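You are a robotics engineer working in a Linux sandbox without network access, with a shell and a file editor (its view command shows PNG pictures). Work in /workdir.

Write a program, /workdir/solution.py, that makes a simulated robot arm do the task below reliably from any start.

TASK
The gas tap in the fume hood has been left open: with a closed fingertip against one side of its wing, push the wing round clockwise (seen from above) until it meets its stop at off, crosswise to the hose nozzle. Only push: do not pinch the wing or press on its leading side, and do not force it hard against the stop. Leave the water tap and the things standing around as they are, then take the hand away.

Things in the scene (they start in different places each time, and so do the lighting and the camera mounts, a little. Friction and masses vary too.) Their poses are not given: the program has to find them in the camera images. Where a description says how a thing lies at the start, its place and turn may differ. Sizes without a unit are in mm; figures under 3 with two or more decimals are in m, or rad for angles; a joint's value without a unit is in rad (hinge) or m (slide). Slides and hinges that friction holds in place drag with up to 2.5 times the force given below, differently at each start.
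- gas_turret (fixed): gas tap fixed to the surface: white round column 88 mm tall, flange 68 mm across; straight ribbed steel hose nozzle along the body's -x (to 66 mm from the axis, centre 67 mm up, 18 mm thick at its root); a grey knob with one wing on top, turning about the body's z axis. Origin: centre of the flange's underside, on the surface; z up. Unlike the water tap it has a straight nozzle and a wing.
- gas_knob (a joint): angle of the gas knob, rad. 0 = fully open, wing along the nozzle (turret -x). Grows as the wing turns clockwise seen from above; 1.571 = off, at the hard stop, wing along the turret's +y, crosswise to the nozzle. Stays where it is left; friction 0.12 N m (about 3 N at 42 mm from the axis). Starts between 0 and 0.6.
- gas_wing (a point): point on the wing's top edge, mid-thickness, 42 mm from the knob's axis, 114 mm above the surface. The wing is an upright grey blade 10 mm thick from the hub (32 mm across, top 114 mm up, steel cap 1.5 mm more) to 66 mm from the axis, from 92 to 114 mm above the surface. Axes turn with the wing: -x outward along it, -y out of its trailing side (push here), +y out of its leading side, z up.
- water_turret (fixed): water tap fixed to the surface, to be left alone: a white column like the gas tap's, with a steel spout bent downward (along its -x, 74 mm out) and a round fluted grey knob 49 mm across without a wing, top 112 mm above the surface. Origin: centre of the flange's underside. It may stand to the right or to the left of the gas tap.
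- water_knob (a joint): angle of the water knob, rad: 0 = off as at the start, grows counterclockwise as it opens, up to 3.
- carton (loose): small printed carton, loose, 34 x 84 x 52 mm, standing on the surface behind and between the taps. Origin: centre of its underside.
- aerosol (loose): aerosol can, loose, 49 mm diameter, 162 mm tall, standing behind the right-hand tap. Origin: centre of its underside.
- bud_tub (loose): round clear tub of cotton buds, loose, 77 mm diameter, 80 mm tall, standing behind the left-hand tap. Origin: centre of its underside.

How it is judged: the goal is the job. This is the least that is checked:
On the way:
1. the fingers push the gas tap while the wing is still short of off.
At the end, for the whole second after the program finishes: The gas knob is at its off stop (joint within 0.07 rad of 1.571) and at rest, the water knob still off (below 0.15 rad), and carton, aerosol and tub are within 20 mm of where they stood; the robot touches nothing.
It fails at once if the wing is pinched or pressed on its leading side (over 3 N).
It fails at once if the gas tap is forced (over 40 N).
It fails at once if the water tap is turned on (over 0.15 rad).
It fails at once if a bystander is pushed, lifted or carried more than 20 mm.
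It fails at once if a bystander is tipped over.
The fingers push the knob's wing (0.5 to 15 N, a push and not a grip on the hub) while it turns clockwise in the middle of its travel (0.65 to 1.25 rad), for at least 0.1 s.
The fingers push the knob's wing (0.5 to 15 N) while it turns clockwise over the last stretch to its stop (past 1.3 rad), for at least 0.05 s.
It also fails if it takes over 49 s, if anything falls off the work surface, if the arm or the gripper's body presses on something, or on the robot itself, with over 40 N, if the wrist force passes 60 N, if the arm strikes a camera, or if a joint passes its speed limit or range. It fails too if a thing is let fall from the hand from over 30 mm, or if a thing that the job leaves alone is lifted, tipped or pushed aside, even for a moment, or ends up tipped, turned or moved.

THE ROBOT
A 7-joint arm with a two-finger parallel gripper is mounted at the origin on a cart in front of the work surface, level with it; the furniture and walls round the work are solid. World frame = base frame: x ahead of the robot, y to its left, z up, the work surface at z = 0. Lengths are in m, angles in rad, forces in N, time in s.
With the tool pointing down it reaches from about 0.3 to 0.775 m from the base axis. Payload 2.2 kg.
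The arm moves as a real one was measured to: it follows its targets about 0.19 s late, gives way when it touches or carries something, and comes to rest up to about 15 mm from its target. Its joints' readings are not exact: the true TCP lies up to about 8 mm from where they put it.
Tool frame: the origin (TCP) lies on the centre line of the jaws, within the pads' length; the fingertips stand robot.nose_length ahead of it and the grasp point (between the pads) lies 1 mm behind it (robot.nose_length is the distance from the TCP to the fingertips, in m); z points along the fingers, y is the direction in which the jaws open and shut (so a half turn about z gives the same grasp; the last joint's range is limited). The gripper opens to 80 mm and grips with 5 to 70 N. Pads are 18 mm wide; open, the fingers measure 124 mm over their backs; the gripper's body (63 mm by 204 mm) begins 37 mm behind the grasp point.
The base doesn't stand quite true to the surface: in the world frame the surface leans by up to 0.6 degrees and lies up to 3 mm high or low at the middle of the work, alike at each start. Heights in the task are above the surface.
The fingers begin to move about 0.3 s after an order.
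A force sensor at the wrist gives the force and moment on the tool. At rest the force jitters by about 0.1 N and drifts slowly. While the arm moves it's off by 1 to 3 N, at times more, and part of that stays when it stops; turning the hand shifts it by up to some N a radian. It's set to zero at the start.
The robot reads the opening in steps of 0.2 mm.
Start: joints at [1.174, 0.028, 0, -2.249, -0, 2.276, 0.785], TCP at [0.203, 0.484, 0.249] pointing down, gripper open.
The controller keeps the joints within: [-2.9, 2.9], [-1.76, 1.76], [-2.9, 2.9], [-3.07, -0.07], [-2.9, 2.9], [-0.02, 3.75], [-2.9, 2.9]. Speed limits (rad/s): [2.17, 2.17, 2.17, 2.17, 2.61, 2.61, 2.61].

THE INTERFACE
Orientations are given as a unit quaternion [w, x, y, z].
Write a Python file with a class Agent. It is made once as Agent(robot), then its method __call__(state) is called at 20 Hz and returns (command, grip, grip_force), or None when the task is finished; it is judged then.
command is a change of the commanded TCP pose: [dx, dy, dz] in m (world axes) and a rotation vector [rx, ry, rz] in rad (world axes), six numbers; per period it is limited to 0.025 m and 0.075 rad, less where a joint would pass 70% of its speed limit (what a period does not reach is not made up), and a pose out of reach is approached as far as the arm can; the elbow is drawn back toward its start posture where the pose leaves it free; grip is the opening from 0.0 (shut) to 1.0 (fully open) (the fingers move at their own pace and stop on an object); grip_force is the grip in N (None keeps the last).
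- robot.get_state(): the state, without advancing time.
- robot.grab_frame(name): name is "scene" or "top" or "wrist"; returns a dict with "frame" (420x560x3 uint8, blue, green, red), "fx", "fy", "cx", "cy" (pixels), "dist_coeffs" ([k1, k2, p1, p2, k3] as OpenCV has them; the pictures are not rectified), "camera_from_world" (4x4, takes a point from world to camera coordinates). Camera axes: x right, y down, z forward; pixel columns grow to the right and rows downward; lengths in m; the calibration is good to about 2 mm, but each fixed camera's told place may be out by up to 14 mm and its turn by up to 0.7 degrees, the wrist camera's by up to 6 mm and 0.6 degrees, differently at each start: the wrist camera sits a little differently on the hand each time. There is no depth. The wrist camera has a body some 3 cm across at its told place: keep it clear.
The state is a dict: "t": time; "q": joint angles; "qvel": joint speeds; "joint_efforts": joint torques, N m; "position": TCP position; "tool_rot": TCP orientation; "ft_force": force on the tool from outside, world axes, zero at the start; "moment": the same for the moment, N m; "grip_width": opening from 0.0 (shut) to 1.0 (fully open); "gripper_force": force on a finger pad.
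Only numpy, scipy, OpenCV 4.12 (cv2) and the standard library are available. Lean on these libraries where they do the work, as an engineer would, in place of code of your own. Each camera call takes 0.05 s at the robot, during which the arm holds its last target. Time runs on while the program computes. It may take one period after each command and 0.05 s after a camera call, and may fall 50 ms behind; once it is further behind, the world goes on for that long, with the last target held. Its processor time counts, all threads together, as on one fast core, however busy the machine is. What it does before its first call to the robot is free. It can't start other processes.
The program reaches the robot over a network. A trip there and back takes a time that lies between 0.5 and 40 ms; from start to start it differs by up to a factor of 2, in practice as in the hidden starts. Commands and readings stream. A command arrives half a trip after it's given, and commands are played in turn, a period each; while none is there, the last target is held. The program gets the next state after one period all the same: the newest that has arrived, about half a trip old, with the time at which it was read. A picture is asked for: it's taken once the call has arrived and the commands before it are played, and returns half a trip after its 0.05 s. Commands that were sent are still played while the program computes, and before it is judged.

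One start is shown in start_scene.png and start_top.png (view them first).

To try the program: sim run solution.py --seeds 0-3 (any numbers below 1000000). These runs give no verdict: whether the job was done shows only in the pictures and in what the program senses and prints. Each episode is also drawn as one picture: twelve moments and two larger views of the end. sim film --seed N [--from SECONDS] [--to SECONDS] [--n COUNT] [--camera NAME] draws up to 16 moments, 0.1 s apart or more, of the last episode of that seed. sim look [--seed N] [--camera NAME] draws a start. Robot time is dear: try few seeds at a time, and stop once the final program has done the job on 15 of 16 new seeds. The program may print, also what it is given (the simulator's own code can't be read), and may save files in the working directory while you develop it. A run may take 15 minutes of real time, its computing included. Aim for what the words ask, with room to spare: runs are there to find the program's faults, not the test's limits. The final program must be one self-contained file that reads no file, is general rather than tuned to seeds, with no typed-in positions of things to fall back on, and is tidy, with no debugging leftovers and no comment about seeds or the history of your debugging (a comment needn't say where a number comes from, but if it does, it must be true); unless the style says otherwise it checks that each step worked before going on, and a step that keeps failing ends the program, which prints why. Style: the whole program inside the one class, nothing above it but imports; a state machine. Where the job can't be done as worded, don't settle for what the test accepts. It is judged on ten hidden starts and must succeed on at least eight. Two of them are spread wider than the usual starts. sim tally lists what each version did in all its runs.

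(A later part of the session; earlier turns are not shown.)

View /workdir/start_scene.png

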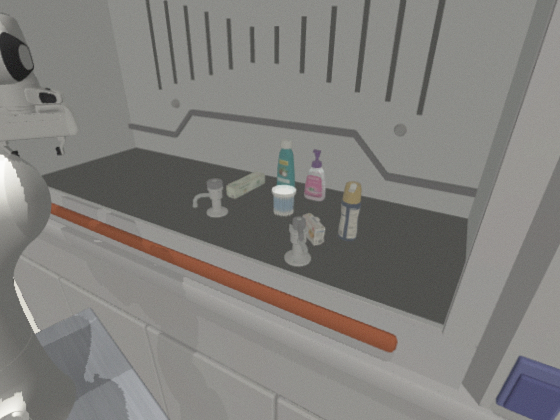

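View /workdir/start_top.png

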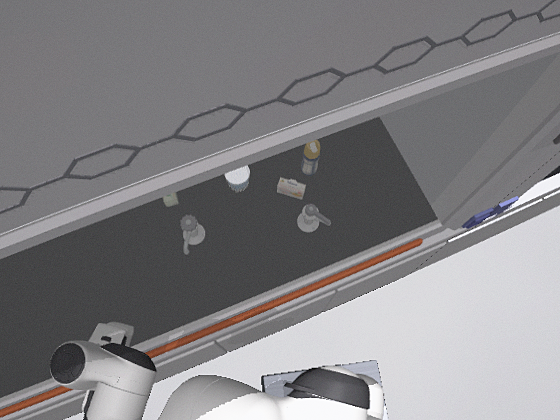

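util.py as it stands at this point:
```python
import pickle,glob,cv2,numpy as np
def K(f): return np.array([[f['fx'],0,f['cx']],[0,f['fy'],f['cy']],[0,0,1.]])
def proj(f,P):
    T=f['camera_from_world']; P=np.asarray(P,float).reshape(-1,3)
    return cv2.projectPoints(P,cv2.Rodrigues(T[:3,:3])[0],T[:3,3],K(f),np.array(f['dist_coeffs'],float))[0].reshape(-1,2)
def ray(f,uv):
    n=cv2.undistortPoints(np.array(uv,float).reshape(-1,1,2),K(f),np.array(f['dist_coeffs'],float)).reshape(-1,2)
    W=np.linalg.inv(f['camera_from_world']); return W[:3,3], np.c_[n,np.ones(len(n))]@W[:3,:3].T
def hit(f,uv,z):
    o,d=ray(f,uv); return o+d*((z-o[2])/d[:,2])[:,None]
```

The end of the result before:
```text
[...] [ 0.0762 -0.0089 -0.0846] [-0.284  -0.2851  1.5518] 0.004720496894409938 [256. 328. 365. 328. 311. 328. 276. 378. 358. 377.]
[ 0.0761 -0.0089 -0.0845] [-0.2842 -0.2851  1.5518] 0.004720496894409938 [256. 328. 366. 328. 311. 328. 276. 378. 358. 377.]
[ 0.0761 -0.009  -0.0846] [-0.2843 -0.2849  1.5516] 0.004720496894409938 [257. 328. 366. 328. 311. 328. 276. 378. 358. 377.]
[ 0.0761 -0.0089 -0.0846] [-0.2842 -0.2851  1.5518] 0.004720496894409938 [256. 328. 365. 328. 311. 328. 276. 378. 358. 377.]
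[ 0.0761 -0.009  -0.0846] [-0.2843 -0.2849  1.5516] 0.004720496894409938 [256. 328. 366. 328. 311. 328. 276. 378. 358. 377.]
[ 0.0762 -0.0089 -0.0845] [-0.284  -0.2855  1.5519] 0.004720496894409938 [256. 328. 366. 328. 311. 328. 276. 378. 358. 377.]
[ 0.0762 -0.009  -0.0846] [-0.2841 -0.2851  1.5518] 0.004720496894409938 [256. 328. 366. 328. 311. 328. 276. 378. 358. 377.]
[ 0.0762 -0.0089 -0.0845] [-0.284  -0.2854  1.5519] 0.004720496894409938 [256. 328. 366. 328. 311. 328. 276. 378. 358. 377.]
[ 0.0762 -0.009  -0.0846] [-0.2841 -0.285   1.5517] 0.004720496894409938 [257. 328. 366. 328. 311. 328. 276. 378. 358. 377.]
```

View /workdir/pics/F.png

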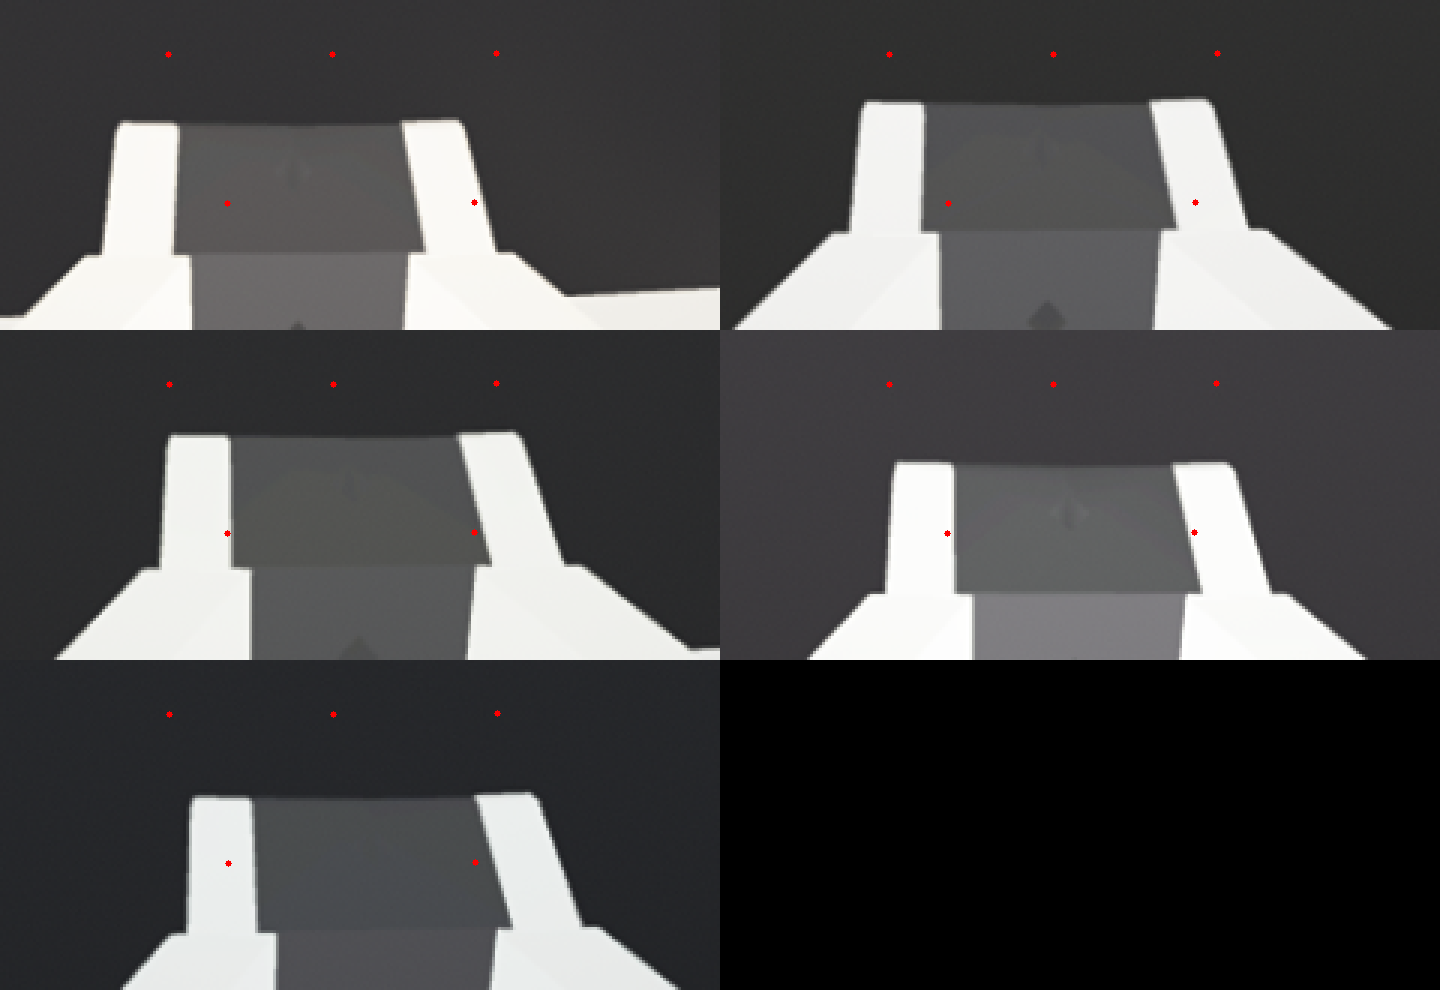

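```bash
cd /workdir; cat > m5.py <<'E'
from util import *
from scipy.spatial.transform import Rotation as Rot
O=[]
for fn in sorted(glob.glob('data/s*.pkl')):
    d=pickle.load(open(fn,'rb')); f=d['wrist']; st=d['state']
    R=Rot.from_quat(st['tool_rot'],scalar_first=True)
    g=(255*(f['frame']/255.)**.5).astype('u1')
    o=cv2.resize(g[310:],None,fx=3,fy=3,interpolation=cv2.INTER_CUBIC)
    for y in(-.04,.04):
        P=np.array([[.009,y,.008],[-.009,y,.008],[-.009,y,-.009],[.009,y,-.009]])
        uv=proj(f,R.apply(P)+st['position'])
        cv2.polylines(o,[((uv-[0,310])*3).astype('i4')],True,(0,0,255))
    O.append(np.hstack([o[:,100:550],o[:,1250:]]))
cv2.imwrite('pics/F.png',np.vstack([np.hstack(O[i:i+2]) for i in (0,2,4,6)]))
E
python3 m5.py
```

View /workdir/pics/F.png

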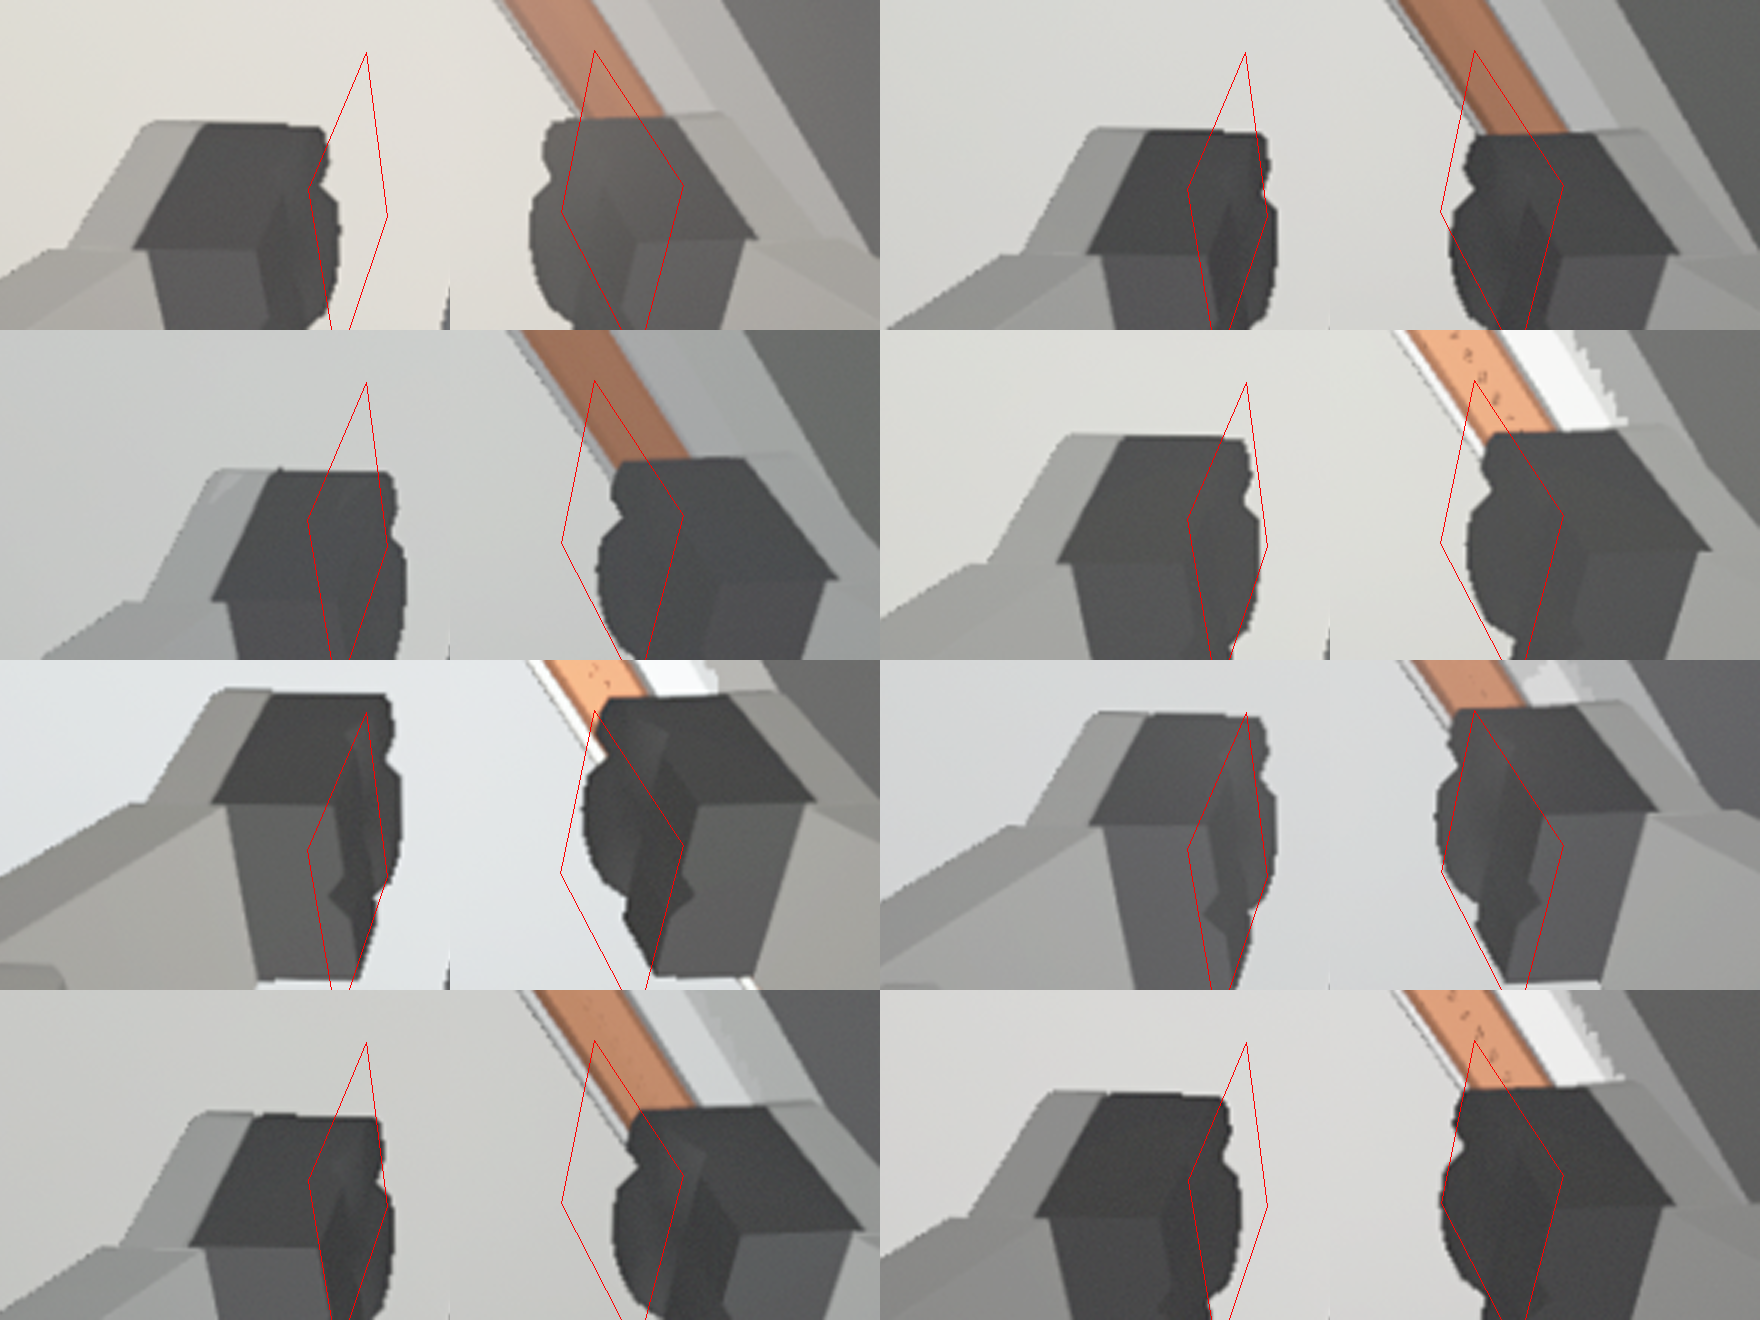

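```bash
cd /workdir; cat > solution.py <<'E'
import cv2
import numpy as np
from scipy import ndimage, optimize
from scipy.spatial.transform import Rotation


class Agent:
    """Pushes the wing of the gas tap round to its off stop with the shut fingertips.

    SURVEY -> INSPECT -> APPROACH -> PUSH -> RELEASE -> VERIFY -> WITHDRAW

    Each state is a generator that yields one command per period and returns the name of
    the next state. A tap's pose is (x, y, z, nozzle heading, wing heading); headings are
    counterclockwise from world x, so shutting the tap lowers the wing's heading.
    """

    PERIOD = 0.05
    LAG_PERIODS = 4
    GRIP_FORCE = 20.0
    MAX_PUSHES = 3
    LAST_PUSH_TIME = 31.0

    # The taps and the things around them.
    OFF = np.pi / 2
    WING_HALF = 0.005
    CAN_RADIUS = 0.025
    CAN_CAP_HEIGHT = 0.145
    SURFACE, WHITE, GREY, STEEL = range(4)

    # The hand.
    TIP_HALF = np.array([0.009, 0.0145])    # shut fingertips, along tool x and y
    PAD_HALF = 0.0095                       # the dark pads between the white fingers
    PAD_LENGTH = 0.016
    BODY_LOW = np.array([-0.05, -0.102])    # outline of the tilted body about the fingertips
    BODY_HIGH = np.array([0.02, 0.102])
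    TILT = 0.33                             # leans the body away from the things behind

    # The motion; heights are those of the fingertips.
    VIEW_HEIGHT = 0.23
    VIEW_OFFSETS = ((-0.065, 0.055), (-0.065, -0.055))
    HOVER_HEIGHT = 0.145
    PUSH_HEIGHT = 0.098
    PUSH_RADIUS = 0.050
    START_GAP = 0.013
    PUSH_SPEED = 0.022
    CREEP_SPEED = 0.010
    BUMP_FORCE = 6.0
    STOP_RISE = 3.5
    MAX_FORCE = 14.0

    # What counts as found, and as shut.
    MIN_FIT = 0.75
    OFF_TOLERANCE = 0.045

    def __init__(self, robot):
        self.robot = robot
        self.state = None
        self.target = self.target_rot = None
        self.candidates = []
        self.top_frame = None
        self.can = None
        self.tap = None
        self.hand_yaw = 0.0
        self.camera_shift = None
        self.pushes = 0
        self.failure = None
        self.machine = self.run()

    def __call__(self, state):
        self.state = state
        return next(self.machine, None)

    def run(self):
        states = {"SURVEY": self.survey, "INSPECT": self.inspect, "APPROACH": self.approach,
                  "PUSH": self.push, "RELEASE": self.release, "VERIFY": self.verify,
                  "WITHDRAW": self.withdraw}
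        self.target, self.target_rot = self.tip(), self.tool_rot()
        name = "SURVEY"
        while name:
            name = yield from states[name]()
        self.log(f"gave up: {self.failure}" if self.failure else "the gas tap is off")

    def log(self, text):
        print(f"{self.state['t']:5.1f} s  {text}")

    def give_up(self, reason):
        self.failure = reason
        return "WITHDRAW"

    # ------------------------------------------------------------------ states

    def survey(self):
        """List the likely places of the gas tap from the top camera, best first."""
        for _ in range(3):
            self.top_frame = self.robot.grab_frame("top")
            self.candidates = self.find_taps(self.top_frame)
            if self.candidates:
                return "INSPECT"
            yield from self.hold(0.3)
        return self.give_up("the top camera shows no tap")

    def inspect(self):
        """Look at the next candidate closely; accept it if it has the gas tap's shape."""
        if not self.candidates:
            return self.give_up("nothing in the hood looks like the gas tap")
        rough = self.candidates.pop(0)
        self.hand_yaw = 0.0
        views = yield from self.look_at(rough)
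        if self.camera_shift is None:
            return self.give_up("the wrist camera does not show the shut fingertips")
        tap, fit = self.fit_tap(views, rough, "gas")
        _, water_fit = self.fit_tap(views, tap, "water", refine=False)
        self.log(f"tap at {tap[:3].round(3)}, knob at {self.knob(tap):.2f} rad, "
                 f"fit {fit:.2f} as gas tap, {water_fit:.2f} as water tap")
        if fit < max(self.MIN_FIT, water_fit) or not -0.2 < self.knob(tap) < self.OFF + 0.2:
            return "INSPECT"
        self.tap = tap
        can = self.find_can(self.top_frame, rough)
        self.can = None if can is None else can - rough[:2] + tap[:2]
        return "APPROACH"

    def approach(self):
        """Lower the fingertips beside the wing's trailing side."""
        if self.pushes >= self.MAX_PUSHES or self.state["t"] > self.LAST_PUSH_TIME:
            return self.give_up(f"the knob is at {self.knob(self.tap):.2f} rad, short of off, "
                                f"after {self.pushes} tries")
        self.pushes += 1
        self.hand_yaw = self.clearest_yaw()
        bearing = self.bearing_behind(self.tap[4], self.START_GAP)
        above = self.on_arc(bearing, self.HOVER_HEIGHT)
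        beside = self.on_arc(bearing, self.PUSH_HEIGHT)
        yield from self.move(np.r_[above[:2], 0.19], 0.15)
        yield from self.move(above, 0.1)
        yield from self.settle(above)
        free = yield from self.move(self.target + beside - above, 0.04, guarded=True)
        if free and (yield from self.settle(beside, guarded=True)):
            return "PUSH"
        self.log("the fingertips did not get down beside the wing")
        return "VERIFY"

    def push(self):
        """Sweep the fingertips clockwise about the knob's axis until the stop is felt."""
        bearing = self.bearing(self.tip())
        end = self.bearing_behind(self.tap[3] - self.OFF, 0.0)
        trim = self.target - self.on_arc(bearing, self.PUSH_HEIGHT)
        rest = self.force()
        drags, forces = [], []
        while bearing > end - 0.8:
            error = self.tip() - self.on_arc(self.bearing(self.tip()), self.PUSH_HEIGHT)
            trim = np.clip(trim - 0.08 * error, -0.02, 0.02)
            to_go = self.wrap(self.bearing(self.tip()) - end)
            speed = self.PUSH_SPEED if to_go > 0.25 else self.CREEP_SPEED
            bearing -= speed * self.PERIOD / self.PUSH_RADIUS
            yield self.command(self.on_arc(bearing, self.PUSH_HEIGHT) + trim)
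            forces.append(np.linalg.norm(self.force() - rest))
            force = np.mean(forces[-2:])
            print("DBG %.2f togo %.3f lead %.1f F %.1f"%(self.state['t'],to_go,1e3*self.PUSH_RADIUS*self.wrap(self.bearing(self.tip())-bearing),forces[-1]),(self.force()-rest).round(1),(1e3*error).round(1))
            if to_go > 0.2:
                drags.append(force)
            drag = np.percentile(drags[-15:], 75) if drags else self.BUMP_FORCE
            if force > self.MAX_FORCE or (to_go < 0.2 and force > drag + self.STOP_RISE):
                break
            if to_go < -0.3:
                break
        self.log(f"push ended {-to_go:+.2f} rad from the expected stop at {force:.1f} N, "
                 f"the knob dragged with {drag:.1f} N")
        return "RELEASE"

    def release(self):
        """Back off from the wing, so as not to rub it on the way up."""
        back = self.bearing(self.tip()) + self.START_GAP / self.PUSH_RADIUS
        yield from self.move(self.on_arc(back, self.PUSH_HEIGHT + 0.003), 0.08)
        yield from self.hold(0.2)
        return "VERIFY"

    def verify(self):
        """Rise and measure the knob's angle again."""
        yield from self.move(np.r_[self.target[:2], 0.19], 0.12)
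        views = yield from self.look_at(self.tap)
        tap, fit = self.fit_tap(views, self.tap, "gas")
        self.log(f"knob at {self.knob(tap):.3f} rad, fit {fit:.2f}")
        if fit < self.MIN_FIT:
            return self.give_up("the gas tap can no longer be made out")
        self.tap = tap
        return "WITHDRAW" if self.knob(tap) > self.OFF - self.OFF_TOLERANCE else "APPROACH"

    def withdraw(self):
        """Take the hand up and back toward the robot."""
        if self.target[0] > 0.4:
            yield from self.move(np.r_[0.4, self.target[1], self.VIEW_HEIGHT + 0.03], 0.2)
        yield from self.hold(0.5)

    # ------------------------------------------------------------------ motion

    def tool_rot(self):
        return Rotation.from_quat(np.roll(self.state["tool_rot"], -1))

    def tip(self):
        return self.state["position"] + self.tool_rot().apply([0, 0, self.robot.nose_length])

    def force(self):
        return np.array(self.state["ft_force"])

    def command(self, tip, rot=None):
        """The command that takes the fingertips' target to a new place and turn."""
        rot = self.target_rot if rot is None else rot
        nose = [0, 0, self.robot.nose_length]
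        step = (tip - rot.apply(nose)) - (self.target - self.target_rot.apply(nose))
        turn = (rot * self.target_rot.inv()).as_rotvec()
        self.target, self.target_rot = tip, rot
        return np.r_[step, turn], 0.0, self.GRIP_FORCE

    def hold(self, seconds):
        for _ in range(round(seconds / self.PERIOD)):
            yield self.command(self.target)

    def move(self, goal, speed, guarded=False):
        """Ease along a line into the working orientation; False if a bump cut it short."""
        start, start_rot, rest = self.target, self.target_rot, self.force()
        rot = Rotation.from_euler("ZYX", [self.hand_yaw, -self.TILT, np.pi])
        turn = (rot * start_rot.inv()).as_rotvec()
        seconds = max(np.linalg.norm(goal - start) / speed, np.linalg.norm(turn) / 0.6, 0.25)
        for u in np.linspace(0, 1, int(seconds / self.PERIOD) + 2)[1:]:
            u = u * u * (3 - 2 * u)
            yield self.command(start + u * (goal - start), Rotation.from_rotvec(u * turn) * start_rot)
            if guarded and np.linalg.norm(self.force() - rest) > self.BUMP_FORCE:
                return False
        return True

    def settle(self, goal, guarded=False):
        """Trim the target until the fingertips rest at the goal; False if they do not."""
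        rest = self.force()
        yield from self.hold(self.LAG_PERIODS * self.PERIOD)
        for _ in range(24):
            error = goal - self.tip()
            if guarded and np.linalg.norm(self.force() - rest) > self.BUMP_FORCE:
                return False
            if np.linalg.norm(error) < 0.0015:
                break
            yield self.command(self.target + 0.12 * error)
        return np.linalg.norm(goal - self.tip()) < 0.005

    def look_at(self, tap):
        """Take wrist pictures of a tap from either side, the nearer side first."""
        places = [np.r_[tap[:2] + offset, self.VIEW_HEIGHT] for offset in self.VIEW_OFFSETS]
        views = []
        for place in sorted(places, key=lambda p: np.linalg.norm(p - self.target)):
            yield from self.move(place, 0.2)
            yield from self.hold(0.5)
            for _ in range(20):
                if np.abs(self.state["qvel"]).max() < 0.02:
                    break
                yield from self.hold(self.PERIOD)
            frame = self.robot.grab_frame("wrist")
            if self.camera_shift is None:
                self.camera_shift = self.find_camera_shift(frame)
            views.append(frame)
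        return [self.shifted(frame, self.camera_shift) for frame in views]

    # ---------------------------------------------------------------- geometry

    @staticmethod
    def wrap(angle):
        return (angle + np.pi) % (2 * np.pi) - np.pi

    @staticmethod
    def unit(heading):
        return np.array([np.cos(heading), np.sin(heading)])

    def knob(self, tap):
        return self.wrap(tap[3] - tap[4])

    def bearing(self, point):
        """A point's heading from the knob's axis, taken within half a turn of the nozzle."""
        dx, dy = point[:2] - self.tap[:2]
        return self.tap[3] + self.wrap(np.arctan2(dy, dx) - self.tap[3])

    def on_arc(self, bearing, height):
        return self.tap[:3] + np.r_[self.PUSH_RADIUS * self.unit(bearing), height]

    def bearing_behind(self, wing, gap):
        """Bearing at which the fingertips stand a gap off the trailing side of the wing."""
        wing = self.tap[3] + self.wrap(wing - self.tap[3])
        normal = self.unit(wing + np.pi / 2 - self.hand_yaw)
        reach = self.TIP_HALF @ np.abs(normal)
        return wing + np.arcsin((self.WING_HALF + reach + gap) / self.PUSH_RADIUS)

    def clearest_yaw(self):
        """The least turn of the hand that keeps its body well away from the aerosol can."""
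        if self.can is None:
            return 0.0
        bearings = self.tap[3] + np.linspace(0.7, -1.4, 15)
        offsets = self.can - np.array([self.on_arc(b, 0)[:2] for b in bearings])

        def merit(yaw):
            local = offsets @ np.c_[self.unit(yaw), self.unit(yaw + np.pi / 2)]
            outside = local - np.clip(local, self.BODY_LOW, self.BODY_HIGH)
            gap = np.linalg.norm(outside, axis=1).min() - self.CAN_RADIUS
            return min(gap, 0.04) - 0.005 * abs(yaw)

        return max(np.linspace(-0.8, 0.8, 17), key=merit)

    # ------------------------------------------------------------------ vision

    @staticmethod
    def project(frame, points):
        pose = frame["camera_from_world"]
        seen = points @ pose[:3, :3].T + pose[:3, 3]
        xy = seen[..., :2] / seen[..., 2:]
        r2 = (xy ** 2).sum(-1, keepdims=True)
        k1, k2 = frame["dist_coeffs"][:2]
        xy = xy * (1 + k1 * r2 + k2 * r2 ** 2)
        return xy * [frame["fx"], frame["fy"]] + [frame["cx"], frame["cy"]]

    @staticmethod
    def shifted(frame, shift):
        """The frame with its camera's told place corrected by a shift in camera axes."""
        pose = np.array(frame["camera_from_world"])
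        if shift is not None:
            pose[:3, 3] += shift
        return {**frame, "camera_from_world": pose}

    def flatten(self, frame, xs, ys, height):
        """The picture as it falls on a level grid at some height."""
        grid = np.stack(np.meshgrid(xs, ys, [height], indexing="ij"), -1)[:, :, 0]
        pixels = self.project(frame, grid).astype(np.float32)
        return cv2.remap(frame["frame"], pixels, None, cv2.INTER_LINEAR)

    def find_taps(self, frame):
        """Rough poses of flange-sized bright discs within reach, most like the gas tap first."""
        cell = 0.003
        xs, ys = np.arange(0.3, 0.85, cell), np.arange(-0.5, 0.5, cell)
        low, high = (self.flatten(frame, xs, ys, z).mean(2) for z in (0.003, 0.11))
        dark = np.percentile(low, 20)
        low, high = (np.clip((image / dark - 1.12) / 0.15, 0, 1) for image in (low, high))
        radius = cell * np.hypot(*np.mgrid[-17:18, -17:18])

        def mean(image, where):
            return cv2.filter2D(image, -1, where / where.sum())

        score = (mean(low, radius < 0.033) + 0.5 * mean(high, radius < 0.016)
                 - mean(low, (radius > 0.037) & (radius < 0.05)))
        peaks = ((score == ndimage.maximum_filter(score, 25)) & (score > 0.9)
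                 & (np.hypot(xs[:, None], ys) < 0.78))
        ranked = []
        for i, j in sorted(np.argwhere(peaks), key=lambda p: -score[tuple(p)])[:4]:
            guess = np.array([xs[i], ys[j], 0, np.pi, np.pi])
            tap, gas = self.fit_tap([frame], guess, "gas", rough=True)
            _, water = self.fit_tap([frame], guess, "water", rough=True)
            print("DBG cand",tap.round(3),round(gas,3),round(water,3))
            ranked.append((gas + 2 * (gas - water), tap))
        return [tap for _, tap in sorted(ranked, key=lambda entry: -entry[0])[:3]]

    def find_can(self, frame, tap):
        """Place of the aerosol can's yellow cap if it shows near and behind the tap."""
        cell = 0.003
        xs, ys = tap[0] + np.arange(0, 0.2, cell), tap[1] + np.arange(-0.22, 0.22, cell)
        hsv = cv2.cvtColor(self.flatten(frame, xs, ys, self.CAN_CAP_HEIGHT), cv2.COLOR_BGR2HSV)
        yellow = cv2.inRange(hsv, (12, 70, 50), (35, 255, 255))
        count, _, stats, centres = cv2.connectedComponentsWithStats(yellow)
        areas = stats[1:, cv2.CC_STAT_AREA] * cell ** 2
        if count < 2 or areas.max() < 0.0004:
            return None
        return np.array([xs[0], ys[0]]) + cell * centres[1 + areas.argmax()][::-1]

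    def find_camera_shift(self, frame):
        """How the wrist camera sits on the hand, from the outline of the shut fingertips."""
        x, half, nose = self.TIP_HALF[0], self.TIP_HALF[1], self.robot.nose_length
        heel = nose - self.PAD_LENGTH
        edges = [np.linspace([x, -half, nose], [x, half, nose], 30)]
        edges += [np.linspace([x, y, nose], [x, y, heel], 15)
                  for y in (-half, -self.PAD_HALF, self.PAD_HALF, half)]
        outline = self.state["position"] + self.tool_rot().apply(np.vstack(edges))
        grey = cv2.GaussianBlur(frame["frame"].mean(2), (0, 0), 1.5)
        slopes = [np.sqrt(np.abs(slope)) for slope in np.gradient(grey)]

        def cost(shift):
            pixels = self.project(self.shifted(frame, shift), outline)[:, ::-1].T
            across = ndimage.map_coordinates(slopes[0], pixels[:, :30], order=1)
            along = ndimage.map_coordinates(slopes[1], pixels[:, 30:], order=1)
            return -across.mean() - along.mean()

        steps = np.linspace(-0.01, 0.01, 27)
        start = min(([dx, dy, 0] for dx in steps for dy in steps), key=cost)
        shift, best = self.descend(cost, np.array(start), [0.0005, 0.0005, 0.003], 120)
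        print("DBG shift",(shift*1e3).round(1),best)
        return shift if best < -3 and np.abs(shift).max() < 0.012 else None

    @staticmethod
    def descend(cost, start, steps, budget):
        simplex = np.vstack([np.zeros(len(start)), np.eye(len(start))])
        result = optimize.minimize(
            lambda u: cost(start + u * steps), simplex[0], method="Nelder-Mead",
            options={"initial_simplex": simplex, "maxfev": budget, "xatol": 0.03, "fatol": np.inf})
        return start + result.x * steps, result.fun

    def tap_parts(self, kind):
        """Convex parts from the bottom up, as (colour, index of the heading it follows, points)."""
        angles = np.linspace(0, 2 * np.pi, 20, endpoint=False)
        ring = np.c_[np.cos(angles), np.sin(angles)]

        def upright(radius, bottom, top, out=0.0):
            return np.vstack([np.c_[radius * ring + [out, 0], np.full(20, z)] for z in (bottom, top)])

        def lying(radius, start, end):
            return np.vstack([np.c_[np.full(20, x), radius * ring + [0, 0.067]] for x in (start, end)])

        flange = (self.WHITE, 3, upright(0.034, 0, 0.005))
        column = (self.WHITE, 3, upright(0.018, 0.005, 0.08))
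        collar = (self.WHITE, 3, upright(0.0235, 0.08, 0.088))
        if kind == "water":
            return [flange, column, (self.STEEL, 3, upright(0.007, 0.035, 0.06, 0.068)),
                    (self.STEEL, 3, lying(0.006, 0.02, 0.068)), collar,
                    (self.GREY, 3, upright(0.0235, 0.09, 0.112)),
                    (self.STEEL, 3, upright(0.008, 0.112, 0.113))]
        wing = np.vstack([lying(self.WING_HALF, 0.012, 0.065) + [0, 0, z - 0.067]
                          for z in (0.097, 0.109)])
        return [flange, column, (self.STEEL, 3, lying(0.0085, 0.018, 0.027)),
                (self.STEEL, 3, lying(0.006, 0.027, 0.066)), collar,
                (self.GREY, 4, upright(0.016, 0.09, 0.114)), (self.GREY, 4, wing),
                (self.STEEL, 4, upright(0.006, 0.114, 0.1155))]

    def window(self, frame, tap, zoom):
        """Corner, zoom and log brightness of the part of a picture that holds a tap."""
        box = tap[:3] + np.array([[x, y, z] for x in (-0.08, 0.08) for y in (-0.08, 0.08)
                                  for z in (0.03, 0.1)])
        pixels = self.project(frame, box)
        size = frame["frame"].shape[1::-1]
        low = np.clip(pixels.min(0), 0, np.subtract(size, 8)).astype(int)
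        high = np.clip(pixels.max(0), low + 8, size).astype(int)
        grey = frame["frame"][low[1]:high[1], low[0]:high[0]].mean(2)
        return low, zoom, np.log(8 + cv2.resize(grey, None, fx=zoom, fy=zoom))

    def draw(self, frame, window, parts, tap):
        """The colour that each pixel of a window would have with the tap in a pose."""
        corner, zoom, image = window
        labels = np.full(image.shape, self.SURFACE, np.uint8)
        turns = {i: Rotation.from_rotvec([0, 0, tap[i]]).as_matrix().T for i in (3, 4)}
        pixels = self.project(frame, np.vstack([points @ turns[i] for _, i, points in parts]) + tap[:3])
        pixels = np.round(16 * ((pixels - corner + 0.5) * zoom - 0.5)).astype(np.int32)
        first = 0
        for colour, _, points in parts:
            cv2.fillConvexPoly(labels, cv2.convexHull(pixels[first:first + len(points)]), colour, shift=4)
            first += len(points)
        return labels

    def fit_tap(self, frames, guess, kind, rough=False, refine=True):
        """The pose whose drawing best explains the pictures, and the share that it explains."""
        parts = self.tap_parts(kind)
        return None
E
```

```bash
cd /workdir; python3 - <<'E'
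s=open('solution.py').read()
i=s.index('    def window(self')
s=s[:i]+'''    def window(self, frame, tap, pixel):
        """The part of a picture that holds a tap, resampled to a pixel size in m at the tap.

        Returns the frame, the part's corner, its zoom and its brightness sorted into bins.
        """
        box = tap[:3] + np.array([[x, y, z] for x in (-0.08, 0.08) for y in (-0.08, 0.08)
                                  for z in (0.03, 0.1)])
        pixels = self.project(frame, box)
        size = frame["frame"].shape[1::-1]
        low = np.clip(pixels.min(0), 0, np.subtract(size, 8)).astype(int)
        high = np.clip(pixels.max(0), low + 8, size).astype(int)
        depth = frame["camera_from_world"][2] @ np.r_[box.mean(0), 1]
        zoom = depth / frame["fx"] / pixel
        grey = frame["frame"][low[1]:high[1], low[0]:high[0]].mean(2)
        grey = np.sqrt(cv2.resize(grey, None, fx=zoom, fy=zoom))
        bins = cv2.normalize(grey, None, 0, self.BINS - 1, cv2.NORM_MINMAX, cv2.CV_8U)
        return frame, low, zoom, bins

    def draw(self, window, parts, tap):
        """The colour that each pixel of a window would have with the tap in a pose."""
        frame, corner, zoom, bins = window
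        turns = {i: np.array([[*self.unit(tap[i]), 0], [*self.unit(tap[i] + np.pi / 2), 0], [0, 0, 1]])
                 for i in (3, 4)}
        world = np.vstack([points @ turns[i] for _, i, points in parts]) + tap[:3]
        pixels = (self.project(frame, world) - corner + 0.5) * zoom - 0.5
        pixels = np.round(16 * pixels).astype(np.int32)
        colours = np.full(bins.shape, self.SURFACE, np.uint8)
        first = 0
        for colour, _, points in parts:
            hull = cv2.convexHull(pixels[first:first + len(points)])
            cv2.fillConvexPoly(colours, hull, colour, shift=4)
            first += len(points)
        return colours

    def match(self, windows, parts, tap, share=False):
        """Mutual information of drawn colour and seen brightness, or its share of the most possible."""
        total = 0.0
        for window in windows:
            joint = cv2.calcHist([self.draw(window, parts, tap), window[3]], [0, 1], None,
                                 [4, self.BINS], [0, 4, 0, self.BINS]).astype(float)
            joint /= joint.sum()
            drawn = special.entr(joint.sum(1)).sum()
            common = drawn + special.entr(joint.sum(0)).sum() - special.entr(joint).sum()
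            total += common / (drawn + 1e-9) if share else common
        return total / len(windows)

    def fit_tap(self, frames, guess, kind, fine=False):
        """The pose whose drawing best explains the pictures, and how well, from 0 to 1.

        The axis is found first, then the wing and the nozzle, then all together. The height
        is fitted only when there is more than one picture.
        """
        body, nozzle, knob, wing = self.tap_parts(kind)
        whole = body[:2] + nozzle + body[2:] + wing + knob
        windows = [self.window(frame, guess, 0.0015) for frame in frames]
        rise = 0.004 * (len(frames) > 1)

        def best_of(parts, poses):
            return max(poses, key=lambda pose: self.match(windows, parts, pose))

        def polish(parts, pose, steps, budget):
            return self.descend(lambda p: -self.match(windows, parts, p), pose, steps, budget)[0]

        tap = np.array(guess)
        if rise:
            offsets = np.linspace(-0.027, 0.027, 7)
            tap = best_of(body + knob, [tap + [dx, dy, 0, 0, 0] for dx in offsets for dy in offsets])
        tap = polish(body + knob, tap, [0.004, 0.004, rise, 0, 0], 50)
        if wing:
            tap = best_of(body + wing + knob, [np.r_[tap[:4], h] for h in np.arange(0.2, 4.7, 0.1)])
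        tap = best_of(whole, [np.r_[tap[:3], h, tap[4]] for h in np.arange(1.7, 4.7, 0.1)])
        steps = np.array([0.002, 0.002, rise, 0.06, 0.06 * bool(wing)])
        tap = polish(whole, tap, steps, 80)
        if fine:
            windows = [self.window(frame, tap, 0.0006) for frame in frames]
            tap = polish(whole, tap, steps / 2, 200)
        return tap, self.match(windows, whole, tap, share=True)
'''
a=s.index('    @staticmethod\n    def descend'); b=s.index('    def tap_parts')
s=s[:a]+'''    @staticmethod
    def descend(cost, start, steps, budget):
        """Nelder-Mead over the coordinates whose first step is not zero."""
        axes = np.diag(steps)[np.nonzero(steps)]
        simplex = np.vstack([np.zeros(len(axes)), np.eye(len(axes))])
        result = optimize.minimize(
            lambda u: cost(start + u @ axes), simplex[0], method="Nelder-Mead",
            options={"initial_simplex": simplex, "maxfev": budget, "xatol": 0.05, "fatol": np.inf})
        return start + result.x @ axes, result.fun

'''+s[b:]
a=s.index('        flange = (self'); b=s.index('    def window')
s=s[:a]+'''        body = [(self.WHITE, 3, upright(0.0335, 0, 0.005)), (self.WHITE, 3, upright(0.018, 0.005, 0.08)),
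                (self.WHITE, 3, upright(0.0235, 0.08, 0.088))]
        if kind == "water":
            spout = [(self.STEEL, 3, upright(0.007, 0.035, 0.06, 0.068)),
                     (self.STEEL, 3, lying(0.006, 0.02, 0.068, 0.067))]
            knob = [(self.GREY, 3, upright(0.0235, 0.09, 0.112)),
                    (self.STEEL, 3, upright(0.008, 0.112, 0.113))]
            return body, spout, knob, []
        nozzle = [(self.STEEL, 3, lying(0.0085, 0.018, 0.027, 0.067)),
                  (self.STEEL, 3, lying(0.006, 0.027, 0.066, 0.067))]
        knob = [(self.GREY, 3, upright(0.016, 0.09, 0.114)),
                (self.STEEL, 3, upright(0.006, 0.114, 0.1155))]
        blade = np.vstack([lying(self.WING_HALF, 0.012, 0.065, z) for z in (0.097, 0.109)])
        return body, nozzle, knob, [(self.GREY, 4, blade)]

'''+s[b:]
s=s.replace('''        def lying(radius, start, end):
            return np.vstack([np.c_[np.full(20, x), radius * ring + [0, 0.067]]''','''        def lying(radius, start, end, height):
            return np.vstack([np.c_[np.full(20, x), radius * ring + [0, height]]''')
s=s.replace('''"""Convex parts from the bottom up, as (colour, index of the heading it follows, points)."""''','''"""Body, outlet, knob and wing: lists of convex (colour, index of its heading, points)."""''')
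s=s.replace(', rough=True)',')').replace('tap, "water", refine=False)','tap, "water")').replace('views, rough, "gas")','views, rough, "gas", fine=True)').replace('views, self.tap, "gas")','views, self.tap, "gas", fine=True)')
s=s.replace('ndimage, optimize','ndimage, optimize, special').replace('= range(4)\n','= range(4)\n    BINS = 16\n')
open('solution.py','w').write(s)
E
cat > t1.py <<'E'
from util import *
import time,types
from solution import Agent
np.set_printoptions(precision=4,suppress=True)
cv2.setNumThreads(1)
A=Agent(types.SimpleNamespace(nose_length=.008))
for fn in sorted(glob.glob('data/s*.pkl')):
    d=pickle.load(open(fn,'rb')); t=time.time(); c=A.find_taps(d['top']); print(fn,time.time()-t,c[0],A.find_can(d['top'],c[0]))
O=[]
def overlay(f,tap,kind):
    b,n,k,w=A.tap_parts(kind); win=A.window(f,tap,.0004); L=A.draw(win,b[:2]+n+b[2:]+w+k,tap)
    _,lo,z,_=win; im=cv2.resize(f['frame'][lo[1]:,lo[0]:],None,fx=z,fy=z)[:L.shape[0],:L.shape[1]].copy()
    e=(L!=np.roll(L,1,0))|(L!=np.roll(L,1,1)); im[e[:im.shape[0],:im.shape[1]]]=(0,0,255)
    o=np.zeros((420,420,3),'u1'); im=im[:420,-420:]; o[:im.shape[0],:im.shape[1]]=im; return o
for fn in sorted(glob.glob('w/w*.pkl')):
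    d=pickle.load(open(fn,'rb'))
    for k in (0,1):
        A.state=d['v'][3*k][1]; t=time.time(); sh=A.find_camera_shift(d['v'][3*k][0]); t1=time.time()
        V=[A.shifted(d['v'][3*k+i][0],sh) for i in (0,2)]
        g=np.r_[d['c'][k][:2],0,np.pi,np.pi]
        tap,fit=A.fit_tap(V,g,'gas',fine=True); t2=time.time(); w,wf=A.fit_tap(V,tap,'water')
        print(fn,k,g[:2],tap,'knob %.3f gas %.2f water %.2f'%(A.knob(tap),fit,wf),'t %.2f %.2f %.2f'%(t1-t,t2-t1,time.time()-t2))
        if fit>wf: O+=[overlay(f,tap,'gas') for f in V]
O+=[overlay(f,w,'water') for f in V]
O=O[:12]
cv2.imwrite('pics/F.png',np.vstack([np.hstack(O[i:i+4]) for i in (0,4,8)]))
E
OMP_NUM_THREADS=1 python3 t1.py
```

View /workdir/pics/F.png

```text
DBG cand [0.565 0.183 0.    2.705 2.812] 0.63 0.661
DBG cand [ 0.653 -0.08   0.     3.405  3.395] 0.649 0.456
DBG cand [0.732 0.205 0.    1.84  1.446] 0.334 0.324
DBG cand [0.296 0.283 0.    2.105 1.708] 0.246 0.263
data/s0_919.pkl 0.8782920837402344 [ 0.6526 -0.08    0.      3.4047  3.3946] [ 0.7223 -0.0243]
DBG cand [ 0.579 -0.035  0.     2.469  2.488] 0.66 0.711
DBG cand [0.608 0.27  0.    2.869 2.47 ] 0.735 0.515
DBG cand [0.769 0.167 0.    4.401 1.901] 0.496 0.512
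DBG cand [ 0.777 -0.088  0.     2.988  0.255] 0.331 0.366
data/s1_923.pkl 0.8422532081604004 [0.6077 0.2697 0.     2.8686 2.4703] None
DBG cand [ 0.547 -0.067  0.     3.691  3.497] 0.659 0.725
DBG cand [0.62  0.221 0.    2.509 1.941] 0.675 0.479
DBG cand [0.754 0.208 0.    1.882 1.549] 0.42 0.432
DBG cand [0.296 0.344 0.    2.2   1.8  ] 0.198 0.184
data/s2_917.pkl 0.8178975582122803 [0.6203 0.2214 0.     2.5094 1.9408] None
DBG cand [ 0.533 -0.049  0.     2.995  2.908] 0.688 0.503
DBG cand [0.588 0.13  0.    2.41  2.53 ] 0.602 0.663
DBG cand [0.295 0.297 0.    2.102 1.794] 0.24 0.207
DBG cand [0.77  0.14  0.    1.819 1.817] 0.276 0.28
data/s3_922.pkl 0.7371163368225098 [ 0.5326 -0.0491  0.      2.9946  2.9082] [ 0.7245 -0.0431]
DBG cand [0.632 0.091 0.    2.492 2.629] 0.495 0.498
DBG cand [ 0.599 -0.152  0.     2.531  1.931] 0.786 0.582
DBG cand [0.767 0.136 0.    4.395 2.014] 0.35 0.377
DBG cand [0.295 0.298 0.    2.062 1.786] 0.188 0.182
data/s4_953.pkl 0.7847194671630859 [ 0.5991 -0.1524  0.      2.531   1.9309] [ 0.7421 -0.065 ]
DBG cand [0.558 0.011 0.    2.887 2.869] 0.6 0.614
DBG cand [0.518 0.203 0.    2.783 2.459] 0.814 0.584
DBG cand [0.732 0.169 0.    1.826 1.378] 0.259 0.253
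DBG cand [0.295 0.268 0.    2.1   1.617] 0.181 0.196
data/s5_950.pkl 0.8255541324615479 [0.5179 0.2035 0.     2.783  2.4594] None
DBG cand [0.582 0.006 0.    3.081 3.036] 0.603 0.629
DBG cand [0.554 0.201 0.    2.897 2.804] 0.661 0.481
DBG cand [0.295 0.297 0.    1.7   1.6  ] 0.197 0.196
data/s6_956.pkl 0.6345906257629395 [0.5539 0.2009 0.     2.8966 2.8038] None
DBG cand [0.547 0.035 0.    3.1   2.82 ] 0.63 0.451
DBG cand [0.582 0.221 0.    3.267 3.277] 0.603 0.646
DBG cand [0.735 0.196 0.    1.83  1.435] 0.424 0.424
DBG cand [ 0.77  -0.086  0.     2.796  1.261] 0.338 0.329
data/s7_959.pkl 0.838343620300293 [0.5471 0.035  0.     3.1004 2.8203] [ 0.7349 -0.0734]
DBG shift [-3.8  5.4 -1.6] -9.697866249756622
w/w0.562_0.185.pkl 0 [0.562 0.185] [0.5842 0.1668 0.01   2.669  2.842 ] knob -0.173 gas 0.63 water 0.76 t 0.22 0.50 0.25
DBG shift [-3.8  5.4 -1.6] -8.962991659907702
w/w0.562_0.185.pkl 1 [ 0.649 -0.082] [ 0.6718 -0.1041 -0.0005  3.3955  3.3739] knob 0.022 gas 0.74 water 0.56 t 0.22 0.56 0.31
DBG shift [-1.7  3.3 -2.7] -9.696408247189424
w/w0.580_0.221.pkl 0 [0.58  0.221] [0.5867 0.2185 0.0087 3.1943 3.4324] knob -0.238 gas 0.60 water 0.74 t 0.21 0.44 0.21
DBG shift [-1.7  3.4 -2.2] -8.267404864675704
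w/w0.580_0.221.pkl 1 [0.544 0.035] [0.5515 0.0308 0.0014 3.0906 2.7986] knob 0.292 gas 0.77 water 0.57 t 0.22 0.46 0.24
DBG shift [ 0.6  3.1 -4.1] -9.857954005104947
w/w0.586_0.131.pkl 0 [0.586 0.131] [0.5948 0.1394 0.0085 2.3831 2.6456] knob -0.263 gas 0.54 water 0.67 t 0.28 0.44 0.21
DBG shift [ 0.7  3.7 -2.5] -7.276902684675507
w/w0.586_0.131.pkl 1 [ 0.529 -0.049] [ 0.5383 -0.0409  0.0023  2.9706  2.8964] knob 0.074 gas 0.80 water 0.59 t 0.22 0.49 0.25
DBG shift [0.8 7.  0.7] -9.520966388018646
w/w0.607_0.272.pkl 0 [0.607 0.272] [0.6025 0.2656 0.0056 2.847  2.451 ] knob 0.396 gas 0.71 water 0.61 t 0.21 0.48 0.24
DBG shift [0.8 7.1 0.9] -8.423973840480272
w/w0.607_0.272.pkl 1 [ 0.577 -0.034] [ 0.5745 -0.0409  0.0069  2.4242  2.5807] knob -0.157 gas 0.57 water 0.68 t 0.20 0.49 0.23
DBG shift [ 2.4  6.4 -1.9] -9.785103879480822
w/w0.616_0.221.pkl 0 [0.616 0.221] [0.6204 0.2245 0.0023 2.5017 1.9375] knob 0.564 gas 0.67 water 0.51 t 0.23 0.46 0.22
DBG shift [2.4 3.5 7. ] -7.476021888880877
w/w0.616_0.221.pkl 1 [ 0.547 -0.067] [ 0.5475 -0.0666  0.0184  3.5891  3.7952] knob -0.206 gas 0.58 water 0.74 t 0.24 0.46 0.23
```

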